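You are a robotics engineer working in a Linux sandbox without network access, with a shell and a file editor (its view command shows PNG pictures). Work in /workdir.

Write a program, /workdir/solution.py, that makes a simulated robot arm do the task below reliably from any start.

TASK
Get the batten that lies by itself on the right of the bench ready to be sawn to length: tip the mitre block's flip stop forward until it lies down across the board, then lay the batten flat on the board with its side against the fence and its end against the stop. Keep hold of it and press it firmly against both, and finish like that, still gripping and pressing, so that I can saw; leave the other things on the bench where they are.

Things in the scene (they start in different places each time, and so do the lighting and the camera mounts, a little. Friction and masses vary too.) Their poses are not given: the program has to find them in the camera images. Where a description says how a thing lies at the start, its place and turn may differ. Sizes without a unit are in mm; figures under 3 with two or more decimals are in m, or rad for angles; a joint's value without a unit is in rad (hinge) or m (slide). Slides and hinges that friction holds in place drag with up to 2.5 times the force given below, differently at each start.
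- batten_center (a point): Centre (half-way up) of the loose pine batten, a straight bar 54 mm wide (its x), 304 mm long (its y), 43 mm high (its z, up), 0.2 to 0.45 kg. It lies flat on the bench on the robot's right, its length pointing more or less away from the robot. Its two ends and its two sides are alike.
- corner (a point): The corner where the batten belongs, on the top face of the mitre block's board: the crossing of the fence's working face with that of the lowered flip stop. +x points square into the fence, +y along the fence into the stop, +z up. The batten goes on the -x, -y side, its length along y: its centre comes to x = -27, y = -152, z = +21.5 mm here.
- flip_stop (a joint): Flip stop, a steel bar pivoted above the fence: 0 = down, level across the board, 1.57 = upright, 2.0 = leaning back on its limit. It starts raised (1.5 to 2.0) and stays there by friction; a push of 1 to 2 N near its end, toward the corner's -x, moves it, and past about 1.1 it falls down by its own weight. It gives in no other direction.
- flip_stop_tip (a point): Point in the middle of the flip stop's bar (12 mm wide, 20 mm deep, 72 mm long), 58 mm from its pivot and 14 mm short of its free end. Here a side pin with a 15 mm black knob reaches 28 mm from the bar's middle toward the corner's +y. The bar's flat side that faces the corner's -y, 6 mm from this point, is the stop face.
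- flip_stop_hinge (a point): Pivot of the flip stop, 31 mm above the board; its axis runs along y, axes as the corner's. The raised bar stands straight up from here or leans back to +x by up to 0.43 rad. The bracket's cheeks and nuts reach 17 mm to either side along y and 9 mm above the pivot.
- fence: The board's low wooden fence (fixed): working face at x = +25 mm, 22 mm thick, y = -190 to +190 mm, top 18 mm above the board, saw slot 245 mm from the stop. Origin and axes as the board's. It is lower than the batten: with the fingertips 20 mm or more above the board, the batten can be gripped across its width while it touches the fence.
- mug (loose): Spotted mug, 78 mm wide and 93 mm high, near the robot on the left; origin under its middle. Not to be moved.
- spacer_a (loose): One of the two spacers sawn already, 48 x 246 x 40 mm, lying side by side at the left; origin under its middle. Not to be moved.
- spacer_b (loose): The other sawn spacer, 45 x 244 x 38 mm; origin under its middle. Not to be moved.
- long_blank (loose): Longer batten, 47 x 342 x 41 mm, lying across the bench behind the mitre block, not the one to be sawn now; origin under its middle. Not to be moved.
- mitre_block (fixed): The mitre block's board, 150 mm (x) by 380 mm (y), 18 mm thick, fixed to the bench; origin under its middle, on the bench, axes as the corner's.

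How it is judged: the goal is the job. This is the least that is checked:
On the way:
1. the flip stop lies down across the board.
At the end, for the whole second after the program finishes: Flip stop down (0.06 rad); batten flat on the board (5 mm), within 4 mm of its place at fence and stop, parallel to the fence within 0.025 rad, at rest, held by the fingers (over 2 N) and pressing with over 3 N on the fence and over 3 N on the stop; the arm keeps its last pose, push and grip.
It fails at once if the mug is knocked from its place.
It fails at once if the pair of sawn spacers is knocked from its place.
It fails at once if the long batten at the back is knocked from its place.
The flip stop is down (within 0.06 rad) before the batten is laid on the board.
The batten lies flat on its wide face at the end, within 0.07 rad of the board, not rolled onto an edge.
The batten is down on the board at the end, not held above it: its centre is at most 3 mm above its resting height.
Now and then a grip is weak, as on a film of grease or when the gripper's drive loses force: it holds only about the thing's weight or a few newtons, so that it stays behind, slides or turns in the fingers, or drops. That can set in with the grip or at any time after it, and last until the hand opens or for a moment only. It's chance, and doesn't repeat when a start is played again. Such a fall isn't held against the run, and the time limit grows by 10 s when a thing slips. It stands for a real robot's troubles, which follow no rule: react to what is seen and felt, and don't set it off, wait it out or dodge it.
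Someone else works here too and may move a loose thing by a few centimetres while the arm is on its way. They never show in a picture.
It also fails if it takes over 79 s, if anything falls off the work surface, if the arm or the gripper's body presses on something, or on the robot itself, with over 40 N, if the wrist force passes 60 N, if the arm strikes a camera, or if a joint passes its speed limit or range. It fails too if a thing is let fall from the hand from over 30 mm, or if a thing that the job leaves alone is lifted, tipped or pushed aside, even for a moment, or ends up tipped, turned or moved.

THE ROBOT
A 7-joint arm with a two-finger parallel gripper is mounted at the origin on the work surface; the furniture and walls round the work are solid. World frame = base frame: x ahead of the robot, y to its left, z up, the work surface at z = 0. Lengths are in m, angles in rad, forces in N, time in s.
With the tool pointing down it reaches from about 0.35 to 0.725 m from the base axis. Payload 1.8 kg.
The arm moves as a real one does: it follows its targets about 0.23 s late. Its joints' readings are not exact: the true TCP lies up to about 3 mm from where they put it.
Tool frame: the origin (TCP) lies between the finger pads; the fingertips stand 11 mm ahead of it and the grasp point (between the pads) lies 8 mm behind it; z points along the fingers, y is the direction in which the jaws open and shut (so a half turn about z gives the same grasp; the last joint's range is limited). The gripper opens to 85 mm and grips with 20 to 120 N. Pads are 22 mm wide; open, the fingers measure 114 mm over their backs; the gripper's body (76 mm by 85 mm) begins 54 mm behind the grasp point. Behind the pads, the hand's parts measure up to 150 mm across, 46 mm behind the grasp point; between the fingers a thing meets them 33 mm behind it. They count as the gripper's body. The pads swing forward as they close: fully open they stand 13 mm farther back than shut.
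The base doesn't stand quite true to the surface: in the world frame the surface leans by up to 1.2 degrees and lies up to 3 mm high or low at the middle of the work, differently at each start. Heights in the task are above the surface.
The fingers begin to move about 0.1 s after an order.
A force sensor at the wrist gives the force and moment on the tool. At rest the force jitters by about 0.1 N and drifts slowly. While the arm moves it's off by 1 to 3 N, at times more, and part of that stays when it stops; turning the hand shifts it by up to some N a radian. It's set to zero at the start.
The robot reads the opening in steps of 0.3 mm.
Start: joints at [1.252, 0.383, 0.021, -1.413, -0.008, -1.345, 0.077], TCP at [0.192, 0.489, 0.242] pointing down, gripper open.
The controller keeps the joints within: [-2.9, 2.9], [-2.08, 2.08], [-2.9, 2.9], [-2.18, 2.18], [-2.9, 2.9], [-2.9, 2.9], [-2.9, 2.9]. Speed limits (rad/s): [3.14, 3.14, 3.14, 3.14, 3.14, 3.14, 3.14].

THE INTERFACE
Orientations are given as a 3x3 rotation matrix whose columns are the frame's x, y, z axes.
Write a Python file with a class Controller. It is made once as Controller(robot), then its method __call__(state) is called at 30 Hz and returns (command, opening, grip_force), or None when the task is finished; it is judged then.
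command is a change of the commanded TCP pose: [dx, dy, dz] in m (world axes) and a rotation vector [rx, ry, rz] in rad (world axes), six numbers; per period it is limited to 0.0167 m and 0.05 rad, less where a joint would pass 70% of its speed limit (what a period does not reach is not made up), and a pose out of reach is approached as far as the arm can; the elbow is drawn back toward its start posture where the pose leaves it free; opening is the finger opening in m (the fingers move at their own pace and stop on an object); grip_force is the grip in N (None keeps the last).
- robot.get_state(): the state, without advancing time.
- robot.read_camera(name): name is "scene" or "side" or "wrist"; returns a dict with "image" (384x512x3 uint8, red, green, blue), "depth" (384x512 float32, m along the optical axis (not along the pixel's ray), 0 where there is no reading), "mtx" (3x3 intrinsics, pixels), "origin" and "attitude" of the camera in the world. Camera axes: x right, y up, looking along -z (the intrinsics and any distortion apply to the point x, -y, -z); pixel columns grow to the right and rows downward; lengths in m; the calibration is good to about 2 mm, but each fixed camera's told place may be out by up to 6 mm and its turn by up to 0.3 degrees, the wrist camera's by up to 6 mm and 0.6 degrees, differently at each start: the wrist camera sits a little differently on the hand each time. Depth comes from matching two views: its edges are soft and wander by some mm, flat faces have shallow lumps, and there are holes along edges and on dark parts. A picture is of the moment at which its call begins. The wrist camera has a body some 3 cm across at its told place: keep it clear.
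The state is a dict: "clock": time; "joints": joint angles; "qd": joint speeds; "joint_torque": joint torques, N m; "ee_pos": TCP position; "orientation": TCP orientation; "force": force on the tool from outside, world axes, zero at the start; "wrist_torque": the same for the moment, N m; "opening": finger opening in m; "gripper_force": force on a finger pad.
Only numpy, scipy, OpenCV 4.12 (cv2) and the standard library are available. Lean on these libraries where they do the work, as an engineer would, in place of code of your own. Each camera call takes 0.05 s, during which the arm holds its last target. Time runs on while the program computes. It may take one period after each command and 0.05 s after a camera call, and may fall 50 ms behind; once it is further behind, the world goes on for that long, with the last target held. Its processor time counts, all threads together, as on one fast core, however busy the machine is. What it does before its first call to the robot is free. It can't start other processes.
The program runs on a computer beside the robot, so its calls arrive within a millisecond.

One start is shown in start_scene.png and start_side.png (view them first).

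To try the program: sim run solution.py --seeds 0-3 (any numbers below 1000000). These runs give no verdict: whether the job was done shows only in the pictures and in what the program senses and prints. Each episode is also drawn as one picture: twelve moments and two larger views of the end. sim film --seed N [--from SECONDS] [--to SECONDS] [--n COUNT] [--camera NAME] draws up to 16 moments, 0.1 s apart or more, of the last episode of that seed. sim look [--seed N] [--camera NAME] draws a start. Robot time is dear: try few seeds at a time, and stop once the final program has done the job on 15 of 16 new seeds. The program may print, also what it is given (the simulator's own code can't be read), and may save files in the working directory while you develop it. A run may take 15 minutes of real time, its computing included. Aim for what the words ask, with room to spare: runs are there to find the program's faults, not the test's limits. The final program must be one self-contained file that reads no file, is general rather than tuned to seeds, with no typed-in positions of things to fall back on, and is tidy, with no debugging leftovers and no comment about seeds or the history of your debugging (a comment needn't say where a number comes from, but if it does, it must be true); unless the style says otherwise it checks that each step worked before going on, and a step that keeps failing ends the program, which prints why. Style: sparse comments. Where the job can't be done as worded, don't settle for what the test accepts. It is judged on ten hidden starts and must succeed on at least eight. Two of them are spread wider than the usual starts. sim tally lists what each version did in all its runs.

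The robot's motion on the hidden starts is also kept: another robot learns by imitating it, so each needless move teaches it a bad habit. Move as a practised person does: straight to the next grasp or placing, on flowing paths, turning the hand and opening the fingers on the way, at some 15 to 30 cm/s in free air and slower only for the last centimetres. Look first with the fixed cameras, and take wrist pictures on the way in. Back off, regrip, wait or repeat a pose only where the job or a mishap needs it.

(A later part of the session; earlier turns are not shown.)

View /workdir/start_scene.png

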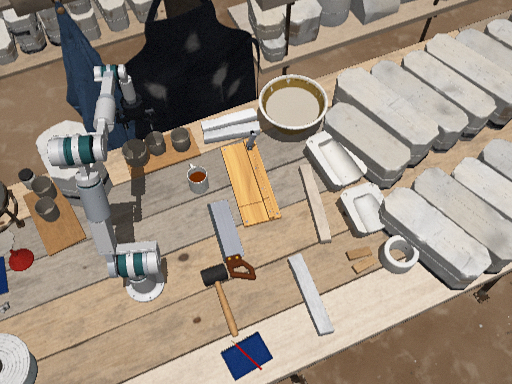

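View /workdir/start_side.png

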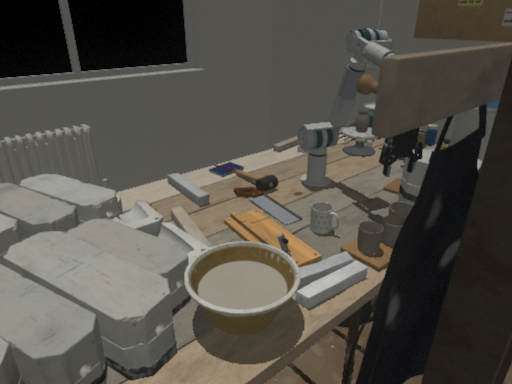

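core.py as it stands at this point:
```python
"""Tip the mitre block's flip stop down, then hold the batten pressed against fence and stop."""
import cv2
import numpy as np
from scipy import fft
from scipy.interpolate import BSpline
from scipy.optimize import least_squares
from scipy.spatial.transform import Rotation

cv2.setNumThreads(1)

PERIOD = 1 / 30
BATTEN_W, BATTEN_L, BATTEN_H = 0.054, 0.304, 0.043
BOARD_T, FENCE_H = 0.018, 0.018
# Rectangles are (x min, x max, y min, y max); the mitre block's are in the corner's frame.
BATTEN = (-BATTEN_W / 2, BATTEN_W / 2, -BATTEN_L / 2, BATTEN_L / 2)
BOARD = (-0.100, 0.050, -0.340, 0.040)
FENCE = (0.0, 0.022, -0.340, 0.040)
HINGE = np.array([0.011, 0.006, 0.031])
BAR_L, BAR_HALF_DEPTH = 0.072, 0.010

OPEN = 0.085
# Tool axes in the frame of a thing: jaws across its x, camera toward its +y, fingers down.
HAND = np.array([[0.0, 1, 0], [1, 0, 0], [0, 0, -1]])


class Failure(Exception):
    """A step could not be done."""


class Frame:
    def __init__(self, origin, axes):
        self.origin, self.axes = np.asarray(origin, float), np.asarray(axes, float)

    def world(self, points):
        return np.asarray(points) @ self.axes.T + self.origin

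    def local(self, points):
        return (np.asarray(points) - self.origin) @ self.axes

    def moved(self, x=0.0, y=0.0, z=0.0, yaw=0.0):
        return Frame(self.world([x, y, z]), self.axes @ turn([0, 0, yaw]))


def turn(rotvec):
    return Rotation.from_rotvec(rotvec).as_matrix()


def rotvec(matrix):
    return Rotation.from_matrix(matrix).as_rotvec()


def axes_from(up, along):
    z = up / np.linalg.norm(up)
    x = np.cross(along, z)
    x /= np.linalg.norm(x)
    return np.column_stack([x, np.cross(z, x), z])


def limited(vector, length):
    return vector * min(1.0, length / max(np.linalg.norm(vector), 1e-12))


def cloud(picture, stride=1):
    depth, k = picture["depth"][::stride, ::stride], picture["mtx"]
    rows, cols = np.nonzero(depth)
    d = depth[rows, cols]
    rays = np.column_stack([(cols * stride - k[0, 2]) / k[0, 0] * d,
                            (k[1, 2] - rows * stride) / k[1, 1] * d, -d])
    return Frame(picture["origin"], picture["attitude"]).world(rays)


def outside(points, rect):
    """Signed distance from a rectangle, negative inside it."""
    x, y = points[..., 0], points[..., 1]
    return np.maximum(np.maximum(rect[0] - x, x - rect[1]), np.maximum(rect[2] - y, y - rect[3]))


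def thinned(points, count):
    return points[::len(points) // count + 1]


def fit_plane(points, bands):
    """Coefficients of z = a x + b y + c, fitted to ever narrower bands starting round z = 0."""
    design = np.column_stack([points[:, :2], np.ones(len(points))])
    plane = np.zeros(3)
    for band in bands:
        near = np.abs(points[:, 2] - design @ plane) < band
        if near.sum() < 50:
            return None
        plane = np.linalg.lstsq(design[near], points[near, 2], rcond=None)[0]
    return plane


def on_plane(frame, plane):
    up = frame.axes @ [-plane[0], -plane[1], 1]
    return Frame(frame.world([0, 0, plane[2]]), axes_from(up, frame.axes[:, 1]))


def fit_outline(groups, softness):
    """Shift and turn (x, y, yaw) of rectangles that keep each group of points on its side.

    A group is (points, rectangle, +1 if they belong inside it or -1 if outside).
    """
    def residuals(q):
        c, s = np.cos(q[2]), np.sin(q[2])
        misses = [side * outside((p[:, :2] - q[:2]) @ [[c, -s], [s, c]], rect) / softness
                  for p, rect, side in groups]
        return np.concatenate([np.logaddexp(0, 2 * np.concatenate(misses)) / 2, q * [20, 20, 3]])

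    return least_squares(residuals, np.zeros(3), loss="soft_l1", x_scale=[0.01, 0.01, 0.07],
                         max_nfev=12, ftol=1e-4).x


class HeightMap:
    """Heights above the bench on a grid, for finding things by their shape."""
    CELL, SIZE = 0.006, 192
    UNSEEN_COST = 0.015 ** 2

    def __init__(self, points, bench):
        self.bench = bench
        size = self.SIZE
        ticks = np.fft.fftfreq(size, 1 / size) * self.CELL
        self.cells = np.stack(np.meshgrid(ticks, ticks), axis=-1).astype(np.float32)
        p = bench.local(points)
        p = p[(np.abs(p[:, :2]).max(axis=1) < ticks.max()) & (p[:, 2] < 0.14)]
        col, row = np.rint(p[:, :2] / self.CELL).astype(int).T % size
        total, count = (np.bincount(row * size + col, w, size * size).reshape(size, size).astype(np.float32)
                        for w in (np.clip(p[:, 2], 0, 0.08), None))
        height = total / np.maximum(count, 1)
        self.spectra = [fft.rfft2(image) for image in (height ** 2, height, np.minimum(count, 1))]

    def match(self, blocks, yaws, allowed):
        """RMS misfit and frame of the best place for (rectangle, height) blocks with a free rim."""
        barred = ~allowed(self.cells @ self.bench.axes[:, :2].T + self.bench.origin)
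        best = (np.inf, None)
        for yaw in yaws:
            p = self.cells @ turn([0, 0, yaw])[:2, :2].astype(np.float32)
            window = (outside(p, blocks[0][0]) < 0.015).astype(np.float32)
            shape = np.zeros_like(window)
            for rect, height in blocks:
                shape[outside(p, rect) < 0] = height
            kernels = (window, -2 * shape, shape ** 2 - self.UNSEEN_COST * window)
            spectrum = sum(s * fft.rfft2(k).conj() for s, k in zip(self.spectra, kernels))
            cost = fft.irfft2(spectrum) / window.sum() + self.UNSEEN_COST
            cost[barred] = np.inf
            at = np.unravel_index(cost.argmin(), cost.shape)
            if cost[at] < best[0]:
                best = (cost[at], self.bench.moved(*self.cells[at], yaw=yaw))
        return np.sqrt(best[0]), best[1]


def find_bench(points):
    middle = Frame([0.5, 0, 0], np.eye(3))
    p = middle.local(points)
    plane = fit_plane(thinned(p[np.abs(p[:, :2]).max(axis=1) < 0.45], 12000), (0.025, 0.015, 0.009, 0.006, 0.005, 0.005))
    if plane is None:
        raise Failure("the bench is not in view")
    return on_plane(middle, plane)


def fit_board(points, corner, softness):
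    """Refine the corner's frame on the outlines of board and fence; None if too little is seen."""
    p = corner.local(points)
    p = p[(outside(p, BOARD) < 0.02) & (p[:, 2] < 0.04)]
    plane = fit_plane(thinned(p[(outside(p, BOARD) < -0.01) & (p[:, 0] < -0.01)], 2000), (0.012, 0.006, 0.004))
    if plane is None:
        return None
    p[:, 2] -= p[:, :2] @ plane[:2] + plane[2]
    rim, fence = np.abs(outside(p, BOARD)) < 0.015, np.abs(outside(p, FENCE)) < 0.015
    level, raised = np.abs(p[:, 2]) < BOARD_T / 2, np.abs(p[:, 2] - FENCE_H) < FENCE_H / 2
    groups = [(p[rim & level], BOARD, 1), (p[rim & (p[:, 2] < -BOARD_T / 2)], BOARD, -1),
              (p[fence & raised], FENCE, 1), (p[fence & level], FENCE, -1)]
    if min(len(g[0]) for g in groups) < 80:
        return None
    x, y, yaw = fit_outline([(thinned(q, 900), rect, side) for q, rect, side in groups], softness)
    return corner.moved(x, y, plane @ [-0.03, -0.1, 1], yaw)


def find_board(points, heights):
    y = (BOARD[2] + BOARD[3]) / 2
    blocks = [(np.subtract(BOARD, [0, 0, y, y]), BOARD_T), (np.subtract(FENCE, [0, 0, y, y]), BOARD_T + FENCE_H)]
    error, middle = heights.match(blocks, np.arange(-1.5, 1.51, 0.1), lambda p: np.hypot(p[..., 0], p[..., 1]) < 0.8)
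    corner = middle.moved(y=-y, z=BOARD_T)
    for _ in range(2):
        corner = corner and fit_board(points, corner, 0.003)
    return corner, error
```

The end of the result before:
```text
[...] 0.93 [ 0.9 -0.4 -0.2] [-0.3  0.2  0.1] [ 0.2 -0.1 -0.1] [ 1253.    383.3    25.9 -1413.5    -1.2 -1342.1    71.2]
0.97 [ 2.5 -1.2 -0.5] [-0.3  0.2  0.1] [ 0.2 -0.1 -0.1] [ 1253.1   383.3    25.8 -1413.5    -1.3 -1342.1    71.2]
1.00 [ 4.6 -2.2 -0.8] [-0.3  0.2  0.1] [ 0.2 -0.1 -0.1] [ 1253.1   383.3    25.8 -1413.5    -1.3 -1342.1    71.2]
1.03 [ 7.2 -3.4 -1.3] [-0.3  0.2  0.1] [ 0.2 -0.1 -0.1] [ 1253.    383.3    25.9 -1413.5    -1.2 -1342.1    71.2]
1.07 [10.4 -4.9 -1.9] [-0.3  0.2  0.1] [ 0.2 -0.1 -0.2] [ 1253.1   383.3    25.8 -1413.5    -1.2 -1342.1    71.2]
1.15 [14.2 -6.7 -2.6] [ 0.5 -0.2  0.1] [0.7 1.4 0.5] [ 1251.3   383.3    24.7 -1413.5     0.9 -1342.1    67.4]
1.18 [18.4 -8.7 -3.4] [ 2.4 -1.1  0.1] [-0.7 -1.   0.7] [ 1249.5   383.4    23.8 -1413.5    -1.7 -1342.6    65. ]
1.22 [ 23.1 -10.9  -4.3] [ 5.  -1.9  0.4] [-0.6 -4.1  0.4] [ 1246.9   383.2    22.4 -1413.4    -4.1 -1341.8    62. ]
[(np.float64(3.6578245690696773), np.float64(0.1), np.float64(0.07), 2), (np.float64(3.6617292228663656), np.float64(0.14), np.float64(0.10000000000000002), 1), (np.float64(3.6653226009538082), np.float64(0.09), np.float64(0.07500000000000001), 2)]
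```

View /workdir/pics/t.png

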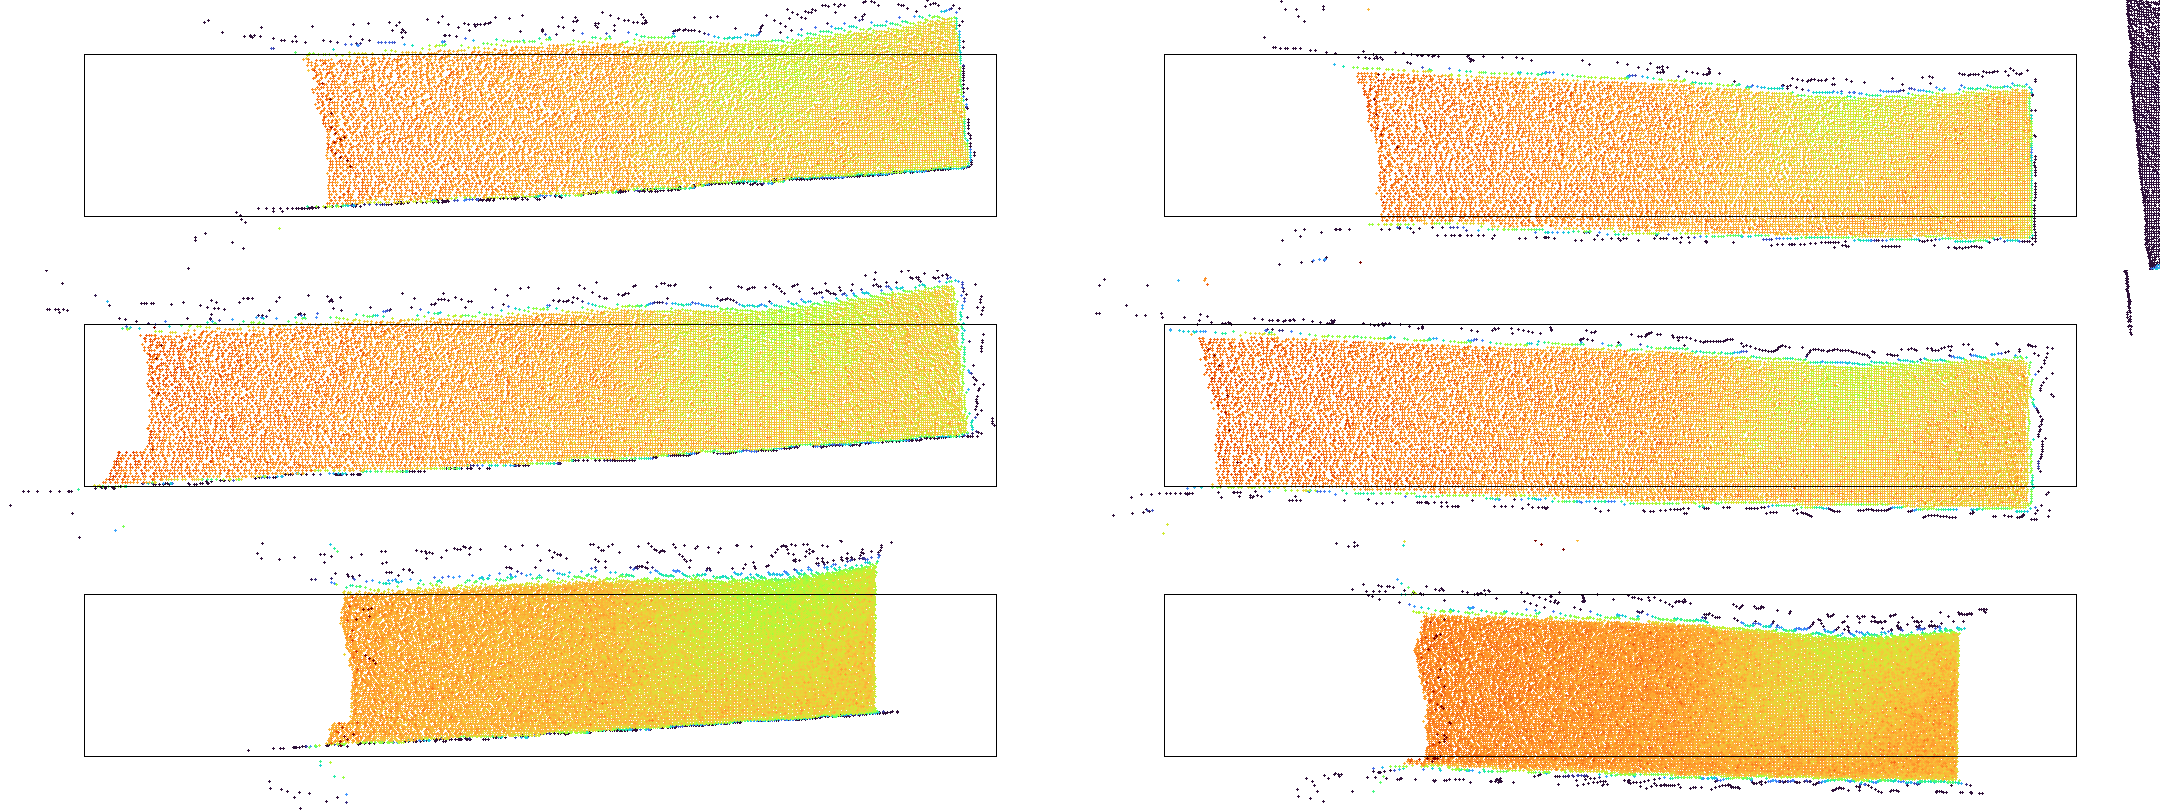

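```bash
cd /workdir; cat > t4.py <<'E'
from core import *
import pickle,glob
L=[l[0] for f in glob.glob('data/p*') for l in pickle.load(open(f,'rb'))[0]]
A=[];b=[]
for st in L:
    q=st['joints'];R=turn([0,0,q[0]])@turn([0,q[1],0]);u=R[:,2];R=R@turn([0,0,q[2]])@turn([0,-q[3],0]);v=R[:,2]
    A.append(np.column_stack([[0,0,1],u,v,st['orientation'][:,2]]));b.append(st['ee_pos'])
x,r,*_=np.linalg.lstsq(np.vstack(A),np.concatenate(b));print(x,np.sqrt(r/len(L)))
i=np.argmax([np.hypot(*s['ee_pos'][:2]) for s in L]);print(L[i]['joints'],L[i]['ee_pos'])
i=np.argmin([np.hypot(*s['ee_pos'][:2]) for s in L]);print(L[i]['joints'],L[i]['ee_pos']);print(L[-1]['joints'],L[-1]['ee_pos'])
E
python3 t4.py
```

```text
[-1.75191122  0.45916688  0.35967231 -1.64992992] [0.03122824]
[ 0.39879808  0.85869796  0.10561562 -0.83049872 -0.06997623 -1.4436443
 -0.89317561] [0.65358033 0.27075073 0.15681612]
[-0.1694144   0.43611628 -0.10007403 -1.57310442  0.04862696 -1.14250627
 -1.8514382 ] [ 0.48545957 -0.15599139  0.16307833]
[-0.51095604  0.61022887 -0.05377012 -1.58120107  0.03619057 -0.95681032
 -2.07490443] [ 0.44679645 -0.31519214  0.06616046]
```

```bash
cd /workdir; python3 - <<'E'
s=open('core.py').read()
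s=s[:s.index('def find_board')]
s=s.replace("-0.340, 0.040)","-0.330, 0.050)").replace("HINGE = np.array([0.011,","HINGE = np.array([0.012,")
s=s.replace('''BATTEN = (-BATTEN_W / 2, BATTEN_W / 2, -BATTEN_L / 2, BATTEN_L / 2)
''','''BATTEN = (-BATTEN_W / 2, BATTEN_W / 2, -BATTEN_L / 2, BATTEN_L / 2)
BATTEN_TOP = np.add(BATTEN, [0.0015, -0.0015, 0, 0])  # less the rounded edges
''')
s=s.replace('''BAR_L, BAR_HALF_DEPTH = 0.072, 0.010

OPEN = 0.085
''','''BAR = (0.0, 0.072, -0.010, 0.010)  # along and across the stop's bar, from its pivot
STOP_DOWN = 0.06

OPEN, GRIP = 0.085, 80.0
PAD_HALF_WIDTH, PAD_LENGTH = 0.011, 0.0375
TIP_OPEN, TIP_GRIPPING = -0.002, 0.007  # fingertips ahead of the TCP
GRIP_DEPTH = BATTEN_H - (FENCE_H + 0.006) - TIP_GRIPPING  # TCP below the batten's top
PRESS = np.array([15.0, 19.0, -5.0])  # on fence, stop and board
REACH, HAND_LENGTH = 0.725, 0.28
FAST, TRIES = 0.28, 5
''')
s=s.replace('''class Frame:''','''class Mishap(Exception):
    """A step went wrong in a way that another try can mend."""


class Frame:''')
s+='''def find_board(points, heights):
    y = (BOARD[2] + BOARD[3]) / 2
    blocks = [(np.subtract(BOARD, [0, 0, y, y]), BOARD_T),
              (np.subtract(FENCE, [0, 0, y, y]), BOARD_T + FENCE_H)]
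    misfit, middle = heights.match(blocks, np.arange(-1.5, 1.51, 0.1),
                                   lambda p: np.hypot(p[..., 0], p[..., 1]) < 0.8)
    corner = middle.moved(y=-y, z=BOARD_T) if misfit < 0.014 else None
    for _ in range(2):
        corner = corner and fit_board(points, corner, 0.003)
    return corner


def stop_angle(points, corner):
    """The flip stop's angle, or None if its bar is not in view."""
    p = corner.local(points) - HINGE
    radius = np.hypot(p[:, 0], p[:, 2])
    p = p[(np.abs(p[:, 1]) < 0.008) & (p[:, 2] > -0.008) & (radius > 0.03) & (radius < 0.08)]
    angles = np.arange(-0.04, 2.1, 0.02)
    c, s = np.cos(angles)[:, None], np.sin(angles)[:, None]
    in_bar = np.stack([p[:, 2] * s - p[:, 0] * c, p[:, 0] * s + p[:, 2] * c], axis=-1)
    score = np.exp(-(outside(in_bar, BAR) / 0.002) ** 2).sum(axis=1)
    return angles[score.argmax()] if score.max() > 12 else None


def loose_points(points, corner):
    """Mask of the points that stand well clear of the bench and are not the mitre block."""
    p = corner.local(points)
    floor = np.where(outside(p, BOARD) < 0.004, 0.008, 0.024 - BOARD_T)
    floor[outside(p, FENCE) < 0.006] = FENCE_H + 0.009
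    stop = outside(p, (-0.065, 0.05, 0, 0.05)) < 0.001
    return (p[:, 2] > floor) & (p[:, 2] < 0.08) & ~stop


def main_blob(p):
    """The connected patch of points that best covers the batten's rectangle."""
    col, row = ((p[:, :2] - p[:, :2].min(axis=0)) / 0.006).astype(int).T
    image = np.zeros((row.max() + 1, col.max() + 1), np.uint8)
    image[row, col] = 1
    labels = cv2.connectedComponents(image)[1][row, col]
    nearness = np.exp(-np.maximum(outside(p, BATTEN), 0) / 0.03)
    return p[labels == np.bincount(labels, nearness).argmax()]


def top_plane(p, noise):
    """The best supported plane that is no steeper than 45 degrees."""
    design = np.column_stack([p[:, :2], np.ones(len(p))])
    picks = np.random.default_rng(0).integers(len(p), size=(60, 3))
    planes = (np.linalg.pinv(design[picks]) @ p[picks, 2:])[..., 0]
    near = np.abs(planes @ design.T - p[:, 2]) < 2 * noise
    near = near[(near.sum(axis=1) * (np.hypot(planes[:, 0], planes[:, 1]) < 1)).argmax()]
    for _ in range(2):
        plane = np.linalg.lstsq(design[near], p[near, 2], rcond=None)[0]
        near = np.abs(design @ plane - p[:, 2]) < 2 * noise
    return plane, p[near]


def fit_batten(points, guess, corner, noise):
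    """Frame of the middle of the batten's top face near a guess; None if it is not seen there."""
    points = points[outside(guess.local(points), BATTEN) < 0.08]
    p = guess.local(points[loose_points(points, corner)])
    if len(p) < 150:
        return None
    plane, face = top_plane(thinned(main_blob(p), 1200), noise)
    middle = face.mean(axis=0)
    spread, directions = np.linalg.eigh(np.cov(face.T))
    if len(face) < 100 or spread[2] < 0.03 ** 2:
        return None
    along = guess.axes @ directions[:, 2] * np.sign(directions[1, 2])
    up = on_plane(guess, plane).axes[:, 2]
    if np.linalg.norm(up - corner.axes[:, 2]) < 0.025 + 10 * noise:
        up = corner.axes[:, 2]
    top = Frame(guess.world(middle), axes_from(up, along))
    top = top.moved(y=top.local(guess.origin)[1])

    face, p = top.local(guess.world(face)), top.local(points)
    low = p[(p[:, 2] < -0.015) & (np.abs(p[:, 0]) < BATTEN_W / 2 + 0.012)]
    strip = low[np.abs(low[:, 0]) < BATTEN_W / 4]
    shifts = np.arange(-0.12, 0.12, 0.002)[:, None]
    misses = ((np.abs(face[:, 1] - shifts) > BATTEN_L / 2).sum(axis=1) + 300 * np.abs(shifts[:, 0])
              + (np.abs(thinned(strip, 600)[:, 1] - shifts) < BATTEN_L / 2).sum(axis=1))
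    shift = np.array([0, shifts[misses.argmin(), 0], 0])
    face, low = face - shift, low - shift
    low = thinned(low[outside(low, BATTEN) < 0.012], 900)
    x, y, yaw = fit_outline([(face, BATTEN_TOP, 1), (low, BATTEN_TOP, -1)], noise)
    fitted = top.moved(x, y + shift[1], 0, yaw)
    inside = outside(fitted.local(top.world(face + shift)), BATTEN) < 2 * noise
    return fitted if inside.mean() > 0.9 else None


def pad_error(p, opening):
    """How far the open pads, seen as points p in the tool frame, are from where they must be."""
    p = p[(np.abs(p[:, 0]) < 0.025) & (np.abs(p[:, 1]) < 0.065) & (p[:, 2] > -0.052) & (p[:, 2] < -0.012)]

    def densest(values):
        if len(values) < 20:
            raise Failure("the wrist camera does not show the finger pads")
        values = np.sort(values)
        start = values[(np.searchsorted(values, values + 0.0015) - np.arange(len(values))).argmax()]
        return np.median(values[(values >= start) & (values < start + 0.0015)])

    shaft = p[p[:, 2] > -0.032]
    y = (densest(shaft[shaft[:, 1] > 0, 1]) + densest(shaft[shaft[:, 1] < 0, 1])) / 2
    behind_face = np.abs(p[:, 1] - y) - opening / 2
    p = p[(behind_face > 0.001) & (behind_face < 0.005)]
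    front = densest(p[p[:, 2] > -0.032, 0])
    heel = densest(p[(p[:, 0] < front - 0.001) & (p[:, 2] < -0.03), 2])
    return np.array([front - PAD_HALF_WIDTH, y, heel - (TIP_OPEN - PAD_LENGTH)])


def pose_of(frame):
    """Position, tilt and yaw; the yaw is wrapped to suit the last joint's range."""
    z = frame.axes[:, 2]
    tilt = np.array([-z[1], z[0], 0]) / np.sinc(np.arccos(min(z[2], 1.0)) / np.pi)
    level = turn(-tilt) @ frame.axes
    middle = np.arctan2(frame.origin[1], frame.origin[0]) - 1.5
    yaw = (np.arctan2(level[1, 0], level[0, 0]) - middle + np.pi) % (2 * np.pi) - np.pi + middle
    return np.array([*frame.origin, tilt[0], tilt[1], yaw])


def frame_of(pose):
    return Frame(pose[:3], turn([pose[3], pose[4], 0]) @ turn([0, 0, pose[5]]))


def wrist_turn(frame):
    """Roughly the last joint's angle for a hand frame."""
    return np.arctan2(frame.origin[1], frame.origin[0]) - 1.5 - pose_of(frame)[5]


def within_reach(frame):
    """The hand frame, with the fingers slanted outward if it is too far for an upright hand."""
    x, y, _ = frame.origin
    radius = np.hypot(x, y)
    slant = max(0.0, radius - REACH) / HAND_LENGTH
    return Frame(frame.origin, turn(np.array([y, -x, 0]) / radius * slant) @ frame.axes)


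class Arm:
    """Turns target poses into commands and learns the offset between command and reading."""
    DELAY, LAG = 0.1, 0.07
    METRIC = np.array([1, 1, 1, 0.22, 0.22, 0.22])

    def __init__(self, state):
        self.offset = np.zeros(6)
        self.in_contact = False
        self.opening = OPEN
        self.clock = state["clock"]
        self.read(state)
        self.target, self.sent = self.pose.copy(), self.pose.copy()
        self.history = deque([(self.clock, self.sent)], maxlen=12)
        self.model = np.array([self.sent, self.sent])

    def read(self, state):
        self.state = state
        self.hand = Frame(state["ee_pos"], state["orientation"] @ HAND)
        self.pose = pose_of(self.hand)

    def observe(self, state):
        self.read(state)
        self.dt = max(state["clock"] - self.clock, PERIOD)
        step = self.dt / 6
        for t in self.clock + step * np.arange(0.5, 6):
            past = next((p for when, p in reversed(self.history) if when <= t - self.DELAY),
                        self.history[0][1])
            self.model += (np.array([past, self.model[0]]) - self.model) * min(step / self.LAG, 1)
        if not self.in_contact:
            self.offset += (self.pose - self.model[1] - self.offset) * min(self.dt / 0.6, 0.2)
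        self.clock = state["clock"]

    def command(self, now):
        change = self.target - self.offset - self.sent
        change *= min(1, 0.016 / (np.linalg.norm(change[:3]) + 1e-9),
                      0.048 / (np.linalg.norm(change[3:]) + 1e-9))
        rotation = rotvec(frame_of(self.sent + change).axes @ frame_of(self.sent).axes.T)
        self.sent = self.sent + change
        self.history.append((now, self.sent))
        return np.concatenate([change[:3], rotation]), self.opening, GRIP

    def halt(self):
        self.target = self.pose.copy()

    def wait(self, seconds):
        end = self.clock + seconds
        while self.clock < end:
            yield

    def follow(self, route, watch=None, speed=0.0):
        """Flow along a spline over route(): (hand frame, speed) pairs that may shift on the way.

        watch(left) is called every period with the length of path that is left.
        """
        start = self.target.copy()

        def wanted():
            return np.array([start] + [pose_of(frame) for frame, _ in route()])

        points = wanted()
        limits = [v for _, v in route()]
        degree = min(2, len(points) - 1)
        knots = np.r_[[0] * degree, np.linspace(0, 1, len(points) - degree + 1), [1] * degree]
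        grid = np.linspace(0, 1, 200)
        basis = BSpline.design_matrix(grid, knots, degree).toarray()
        cap = basis @ np.r_[limits[0], limits]
        acceleration, u = 0.7, 0.0
        while True:
            lag = wanted() - points
            size = np.linalg.norm(lag * self.METRIC, axis=1).max()
            points += lag * min(0.3, 0.005 / (size + 1e-9))
            path = basis @ points
            arc = np.r_[0, np.cumsum(np.linalg.norm(np.diff(path, axis=0) * self.METRIC, axis=1) + 1e-9)]
            s, dt = np.interp(u, grid, arc), min(self.dt, 0.09)
            ahead = np.searchsorted(arc, s) - (s > 0)
            allowed = np.sqrt(cap[ahead:] ** 2 + 2 * acceleration * np.maximum(arc[ahead:] - s, 0)).min()
            speed = min(speed + acceleration * dt, allowed / (1 + (size / 0.02) ** 2))
            s = min(s + speed * dt, arc[-1])
            u = np.interp(s, arc, grid)
            self.target = np.array([np.interp(u, grid, column) for column in path.T])
            yield
            if watch:
                watch(arc[-1] - s)
            if s >= arc[-1] and size < 0.001:
                return speed


class Controller:
    def __init__(self, robot):
        self.robot = robot
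        self.arm = None
        self.job = self.run()
        self.pictured = -1.0

    def __call__(self, state):
        self.arm = self.arm or Arm(state)
        self.arm.observe(state)
        try:
            next(self.job)
        except StopIteration:
            return None
        except Failure as failure:
            print("Giving up:", failure)
            return None
        return self.arm.command(self.robot.get_state()["clock"])

    def run(self):
        self.survey()
        speed = yield from self.tip_stop()
        for _ in range(TRIES):
            try:
                yield from self.grasp(speed)
                yield from self.carry()
                yield from self.press()
                return
            except Mishap as mishap:
                print(f"{self.arm.clock:.1f} s: {mishap}")
                yield from self.recover()
                speed = 0.0
        raise Failure(f"the batten was not in place after {TRIES} tries")

    # Looking

    def survey(self):
        wrist = self.robot.read_camera("wrist")
        tool = Frame(self.arm.state["ee_pos"], self.arm.state["orientation"])
        wrist["depth"] = np.where(wrist["depth"] < 0.2, wrist["depth"], 0)
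        self.mount_error = pad_error(tool.local(cloud(wrist)), self.arm.state["opening"])
        self.mount_error = tool.axes @ self.mount_error @ wrist["attitude"]

        points = cloud(self.robot.read_camera("scene"))
        heights = HeightMap(points, find_bench(points))
        self.corner = self.scene_corner = find_board(points, heights)
        if self.corner is None:
            raise Failure("the mitre block was not found")
        self.batten = self.search_batten(points, heights, lambda p: p[..., 1] < 0)
        self.angle = 2.0

    def search_batten(self, points, heights, allowed):
        _, place = heights.match([(BATTEN, BATTEN_H)], np.arange(-1.57, 1.57, 0.1), allowed)
        top = fit_batten(points, place.moved(z=BATTEN_H), self.scene_corner, 0.003)
        if top is None:
            raise Failure("the batten was not found")
        return top

    def from_scene(self, frame):
        """Carry a frame over from the scene camera's world to the wrist camera's."""
        return Frame(frame.origin + self.corner.origin - self.scene_corner.origin, frame.axes)

    def scene_batten(self, guess):
        guess = Frame(guess.origin + self.scene_corner.origin - self.corner.origin, guess.axes)
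        points = cloud(self.robot.read_camera("scene"))
        top = fit_batten(points, guess, self.scene_corner, 0.003)
        return top and self.from_scene(top)

    def picture_due(self, interval=0.3):
        return self.arm.clock > self.pictured + interval

    def wrist_points(self):
        """The wrist camera's points in the world, less those on the hand."""
        picture = self.robot.read_camera("wrist")
        self.pictured = self.arm.clock
        picture["origin"] = picture["origin"] - picture["attitude"] @ self.mount_error
        points = cloud(picture, 2)
        p = self.arm.hand.local(points)
        return points[(p[:, 2] < -0.004) | (p[:, 1] > 0.025)]

    def look_at_stop(self):
        points = self.wrist_points()
        self.corner = fit_board(points, self.corner, 0.0015) or self.corner
        return stop_angle(points, self.corner)

    def seat(self):
        """Height over the TCP and slope of the held batten's top; None if it is not there."""
        p = self.arm.hand.local(self.wrist_points())
        p = p[(outside(p, (-0.015, 0.015, 0.025, 0.095)) < 0) & (np.abs(p[:, 2]) < 0.04)]
        return np.polyfit(p[:, 1], p[:, 2], 1)[::-1] if len(p) > 100 else None

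    def force(self):
        """The force the hand exerts, in the corner's axes."""
        return (self.tare - self.arm.state["force"]) @ self.corner.axes

    def guard(self, limit, what):
        if np.linalg.norm(self.force()) > limit:
            self.arm.halt()
            raise Mishap(what)

    # The flip stop

    def finger_at(self, x, z, y=0.0):
        """Hand frame that puts the far finger's tip at a place relative to the stop's pivot."""
        place = HINGE + [x - OPEN / 2, y, z + TIP_OPEN]
        hand = within_reach(self.corner.moved(*place))
        return Frame(self.corner.world(place + [OPEN / 2, 0, 0]) - hand.axes[:, 0] * OPEN / 2, hand.axes)

    def tip_stop(self):
        arm = self.arm
        self.tare = arm.state["force"]

        def stroke():
            behind = -BAR[1] * np.cos(self.angle) + BAR[3] * np.sin(self.angle) + 0.014
            return [(self.finger_at(behind, 0.125), FAST), (self.finger_at(behind, 0.085), 0.15),
                    (self.finger_at(behind, 0.050), 0.08), (self.finger_at(-0.005, 0.054), 0.09),
                    (self.finger_at(-0.035, 0.042), 0.09), (self.finger_at(-0.050, 0.024), 0.07)]

        def watch(left):
            self.guard(20, "the hand met something at the flip stop")
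            if 0.13 < left < 0.33 and self.picture_due(0.25):
                self.angle = self.look_at_stop() or self.angle

        yield from arm.follow(stroke, watch)
        return 0.0

    # The batten

    def grip_frame(self, height=0.0):
        return self.batten.moved(z=height - GRIP_DEPTH, yaw=self.half_turn)

    def grasp(self, speed):
        arm = self.arm
        if self.batten.axes[:, 1] @ self.corner.axes[:, 1] < 0:
            self.batten = self.batten.moved(yaw=np.pi)
        self.half_turn = 0.0 if abs(wrist_turn(self.batten)) < 2.75 else np.pi
        start = frame_of(arm.target)
        leave = Frame(start.origin + [0, 0, 0.07] + limited(self.batten.origin - start.origin, 0.05) * [1, 1, 0], start.axes)

        def route():
            return [(leave, FAST), (self.grip_frame(0.15), FAST), (self.grip_frame(0.04), 0.15), (self.grip_frame(), 0.04)]

        def watch(left):
            self.guard(15, "the hand met something on its way to the batten")
            if self.picture_due():
                if self.corner.local(arm.hand.origin)[1] > -0.1:
                    print('angle', self.look_at_stop())
                elif left < 0.35 and self.batten.local(arm.hand.origin)[2] > 0.015:
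                    self.batten = fit_batten(self.wrist_points(), self.batten, self.corner, 0.0015) or self.batten

        self.tare = arm.state["force"]
        yield from arm.follow(route, watch, speed)
        yield from arm.wait(0.1)
        arm.opening = 0.0
        yield
        seen = self.scene_batten(self.batten)
        print('scene', seen and self.batten.local(seen.origin))
        deadline = arm.clock + 1.5
        while arm.state["gripper_force"] < 0.6 * GRIP and arm.clock < deadline:
            yield
        self.seated = self.seat()
        print('seat', self.seated, arm.state["opening"], arm.state["gripper_force"])

    def place_frame(self, x=0.0, y=0.0, z=0.0):
        return self.corner.moved(x - BATTEN_W / 2, y - BATTEN_L / 2, z + BATTEN_H - GRIP_DEPTH, self.half_turn)

    def carry(self):
        arm = self.arm
        x, y, z = self.corner.local(arm.hand.origin) - self.corner.local(self.place_frame().origin)
        start = frame_of(arm.target)
        lift = FENCE_H + 0.016
        route = [(start.moved(z=lift - z), 0.15), (self.place_frame(-0.012, 0.7 * y, lift), FAST),
                 (self.place_frame(-0.012, -0.06, 0.018), FAST), (self.place_frame(-0.008, -0.016, 0.014), 0.1),
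                 (self.place_frame(-0.006, -0.010, 0.004), 0.03)]

        def watch(left):
            self.guard(20, "the batten met something")
            if self.picture_due(0.45):
                print('seat', self.seat(), arm.state["opening"], arm.state["gripper_force"])

        self.tare = arm.state["force"]
        yield from arm.follow(lambda: route, watch)

    def press(self):
        arm = self.arm
        yield from arm.wait(0.3)
        self.tare = arm.state["force"]
        arm.in_contact = True
        end = arm.clock + 4
        while arm.clock < end:
            velocity = np.clip((PRESS - self.force()) * 0.0005, -0.008, 0.008)
            arm.target[:3] += self.corner.axes @ velocity * PERIOD
            yield
        print('seat', self.seat(), arm.state["opening"], arm.state["gripper_force"])

    def recover(self):
        raise Failure("x")
        yield
'''
s=s.replace("import cv2\n","from collections import deque\n\nimport cv2\n")
open('solution.py','w').write(s)
E
cat > t5.py <<'E'
from solution import *
import pickle,glob,time
np.set_printoptions(precision=1,suppress=True,linewidth=170)
for f in sorted(glob.glob('data/g*')):
    d=pickle.load(open(f,'rb'));st=d['st']
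    print(pad_error(Frame(st['ee_pos'],st['orientation']).local(cloud(d['wrist'])),st['opening'])*1000)
    P=cloud(d['scene']);H=HeightMap(P,find_bench(P));c=find_board(P,H)
    _,pl=H.match([(BATTEN,BATTEN_H)],np.arange(-1.57,1.57,0.1),lambda p:p[...,1]<0)
    t=time.process_time();b=fit_batten(P,pl.moved(z=BATTEN_H),c,0.003);print(pose_of(b)*1000,time.process_time()-t, pose_of(c)*1000)
for f in sorted(glob.glob('data/p*')):
    log,pics,c,bt=pickle.load(open(f,'rb'));c=Frame(**c).moved(y=-0.01);bt=Frame(**bt).moved(z=BATTEN_H)
    for i,(pic,st) in enumerate(pics):
        t=time.process_time();P=cloud(pic,2);P=P[Frame(st['ee_pos'],st['orientation']).local(P)[:,2]>0.004]
        if i<12:
            c=fit_board(P,c,0.0015) or c;print(i,pose_of(c)*1000,stop_angle(P,c),time.process_time()-t)
        else:
            for g in (bt,bt.moved(0.04,0.03,0,0.2),bt.moved(-0.04,-0.04,0,-0.2)):
                t=time.process_time();r=fit_batten(P,g,c,0.0015);print(i,r and pose_of(r)*1000,'%.3f'%(time.process_time()-t),end=' | ')
            print()
E
OMP_NUM_THREADS=1 python3 t5.py
```

```text
[-2.9  2.3 -3.8]
[ 474.7 -223.7   47.2   17.2    2.5 -316.7] 0.022871005999999916 [ 627.2  269.8   26.4   17.2    2.5 -191.6]
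[-1.6 -3.  -3.2]
[ 442.8 -309.9   48.5    3.7   15.   -25.7] 0.01339314399999969 [557.2 233.6  23.1   3.7  15.  181.9]
0 [557.2 233.6  23.1   3.7  15.  181.9] None 0.010677481999999738
1 [557.2 233.6  23.1   3.7  15.  181.9] None 0.0045135199999997155
2 [550.8 226.3  22.1   3.7  15.  192.2] None 0.020746921999999834
3 [551.8 224.9  22.7   3.7  15.  198.9] 1.68 0.02101711900000014
4 [551.7 223.6  22.8   3.7  15.  186.3] None 0.02421050499999966
5 [552.1 222.   22.9   3.7  15.  191.5] 1.7 0.02437186300000027
6 [551.9 221.3  22.8   3.7  15.  190.7] 1.72 0.01989400599999991
7 [552.  221.   22.9   3.7  15.  186.8] 1.64 0.02056289900000019
8 [552.  220.9  22.8   3.7  15.  188.1] 1.66 0.01311179799999973
9 [551.7 221.   22.8   3.7  15.  193.9] 1.66 0.016453375000000214
10 [551.5 220.9  22.7   3.7  15.  186.7] 1.72 0.013774277000000001
11 [550.5 224.4  22.6   3.7  15.  187.8] 1.7 0.015614252999999856
12 None 0.001 | 12 None 0.001 | 12 None 0.001 | 
13 None 0.002 | 13 None 0.002 | 13 None 0.002 | 
14 [ 436.6 -322.5   48.7    3.7   15.     1.7] 0.010 | 14 [ 436.6 -322.5   48.7    3.7   15.     1.6] 0.011 | 14 [ 436.6 -322.5   48.7    3.7   15.     1.8] 0.010 | 
15 [ 434.6 -322.4   48.9    3.7   15.    -9. ] 0.012 | 15 [ 434.6 -322.4   48.9    3.7   15.    -9. ] 0.017 | 15 [ 434.6 -322.4   48.9    3.7   15.    -9. ] 0.016 | 
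16 [ 433.6 -320.7   49.     3.7   15.   -13. ] 0.017 | 16 [ 433.8 -321.2   49.     3.7   15.   -13.7] 0.012 | 16 [ 433.6 -320.8   49.     3.7   15.   -13. ] 0.013 | 
17 [ 433.5 -321.6   48.9    3.7   15.   -12.8] 0.016 | 17 [ 433.7 -320.2   48.9    3.7   15.    -8.4] 0.010 | 17 [ 433.8 -320.1   48.9    3.7   15.    -6.8] 0.012 | 
18 [ 433.9 -312.1   48.7    3.7   15.   -12.4] 0.011 | 18 [ 434.3 -285.4   48.8    3.7   15.   -11.5] 0.013 | 18 [ 433.7 -330.8   48.6    3.7   15.   -13.6] 0.015 | 
19 [ 433.9 -312.    48.3    3.7   15.   -13.9] 0.014 | 19 [ 434.3 -284.1   48.4    3.7   15.   -14. ] 0.012 | 19 [ 433.5 -343.5   48.2    3.7   15.   -14.4] 0.013 | 
20 [ 434.3 -312.1   48.1    3.7   15.    -9.7] 0.012 | 20 [ 434.5 -284.6   48.2    3.7   15.    -9.8] 0.015 | 20 [ 433.8 -348.7   48.     3.7   15.   -11. ] 0.010 | 
21 [ 434.3 -312.1   48.1    3.7   15.   -11.3] 0.012 | 21 [ 434.6 -284.3   48.2    3.7   15.   -11.3] 0.011 | 21 [ 434.  -348.5   48.     3.7   15.   -10.4] 0.013 | 
0 [ 627.2  269.8   26.4   17.2    2.5 -191.6] None 0.0056218060000001735
1 [ 627.2  269.8   26.4   17.2    2.5 -191.6] None 0.005936986000000033
2 [ 627.2  269.8   26.4   17.2    2.5 -191.6] None 0.010312599000000144
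3 [ 629.5  261.8   25.5   17.2    2.5 -188.7] None 0.01947202899999967
4 [ 629.8  260.9   26.7   17.2    2.5 -188.7] 1.94 0.017183209000000144
5 [ 629.8  260.1   27.4   17.2    2.5 -189.9] 1.94 0.017164515000000158
6 [ 629.8  259.9   27.9   17.2    2.5 -190. ] 1.94 0.015755819999999865
7 [ 629.6  259.8   28.1   17.2    2.5 -187.8] 1.94 0.01540269900000002
8 [ 629.6  259.7   28.1   17.2    2.5 -188.8] 1.94 0.012242640000000193
9 [ 629.7  259.8   28.1   17.2    2.5 -189.7] 1.94 0.021851723000000156
10 [ 629.   259.9   28.    17.2    2.5 -190.9] 1.96 0.01759873600000006
11 [ 629.6  262.9   27.8   17.2    2.5 -187.5] 1.94 0.01822769699999993
12 None 0.001 | 12 None 0.001 | 12 None 0.001 | 
13 None 0.002 | 13 None 0.002 | 13 None 0.002 | 
14 [ 480.4 -239.8   45.8   17.2    2.5 -283.9] 0.011 | 14 [ 480.5 -240.    45.8   17.2    2.5 -276.6] 0.010 | 14 [ 480.2 -239.8   45.8   17.2    2.5 -286.5] 0.020 | 
15 [ 477.9 -238.4   46.    17.2    2.5 -302.5] 0.013 | 15 [ 478.  -238.3   46.    17.2    2.5 -304.3] 0.013 | 15 [ 478.  -238.3   46.    17.2    2.5 -304.3] 0.010 | 
16 [ 478.1 -237.3   46.1   17.2    2.5 -302.5] 0.011 | 16 [ 478.1 -237.3   46.1   17.2    2.5 -302.5] 0.012 | 16 [ 478.2 -237.5   46.1   17.2    2.5 -303.6] 0.011 | 
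17 [ 478.6 -235.5   46.1   17.2    2.5 -301.9] 0.012 | 17 [ 478.6 -235.4   46.1   17.2    2.5 -301.9] 0.011 | 17 [ 478.5 -235.9   46.1   17.2    2.5 -301.9] 0.011 | 
18 [ 482.  -224.6   46.1   17.2    2.5 -299.3] 0.014 | 18 [ 490.7 -196.2   46.6   17.2    2.5 -299.1] 0.021 | 18 [ 476.9 -241.    45.8   17.2    2.5 -299.2] 0.015 | 
19 [ 483.3 -225.    46.    17.2    2.5 -292.6] 0.013 | 19 [ 492.4 -194.8   46.5   17.2    2.5 -292.6] 0.011 | 19 [ 474.4 -254.7   45.5   17.2    2.5 -292.7] 0.012 | 
20 [ 483.1 -224.9   45.9   17.2    2.5 -304.8] 0.012 | 20 [ 492.6 -194.9   46.4   17.2    2.5 -304.8] 0.015 | 20 [ 472.4 -259.    45.3   17.2    2.5 -304.1] 0.013 | 
21 [ 483.1 -225.    45.9   17.2    2.5 -305.2] 0.017 | 21 [ 492.6 -194.9   46.4   17.2    2.5 -305.2] 0.013 | 21 [ 472.2 -259.6   45.3   17.2    2.5 -303.7] 0.013 |
```

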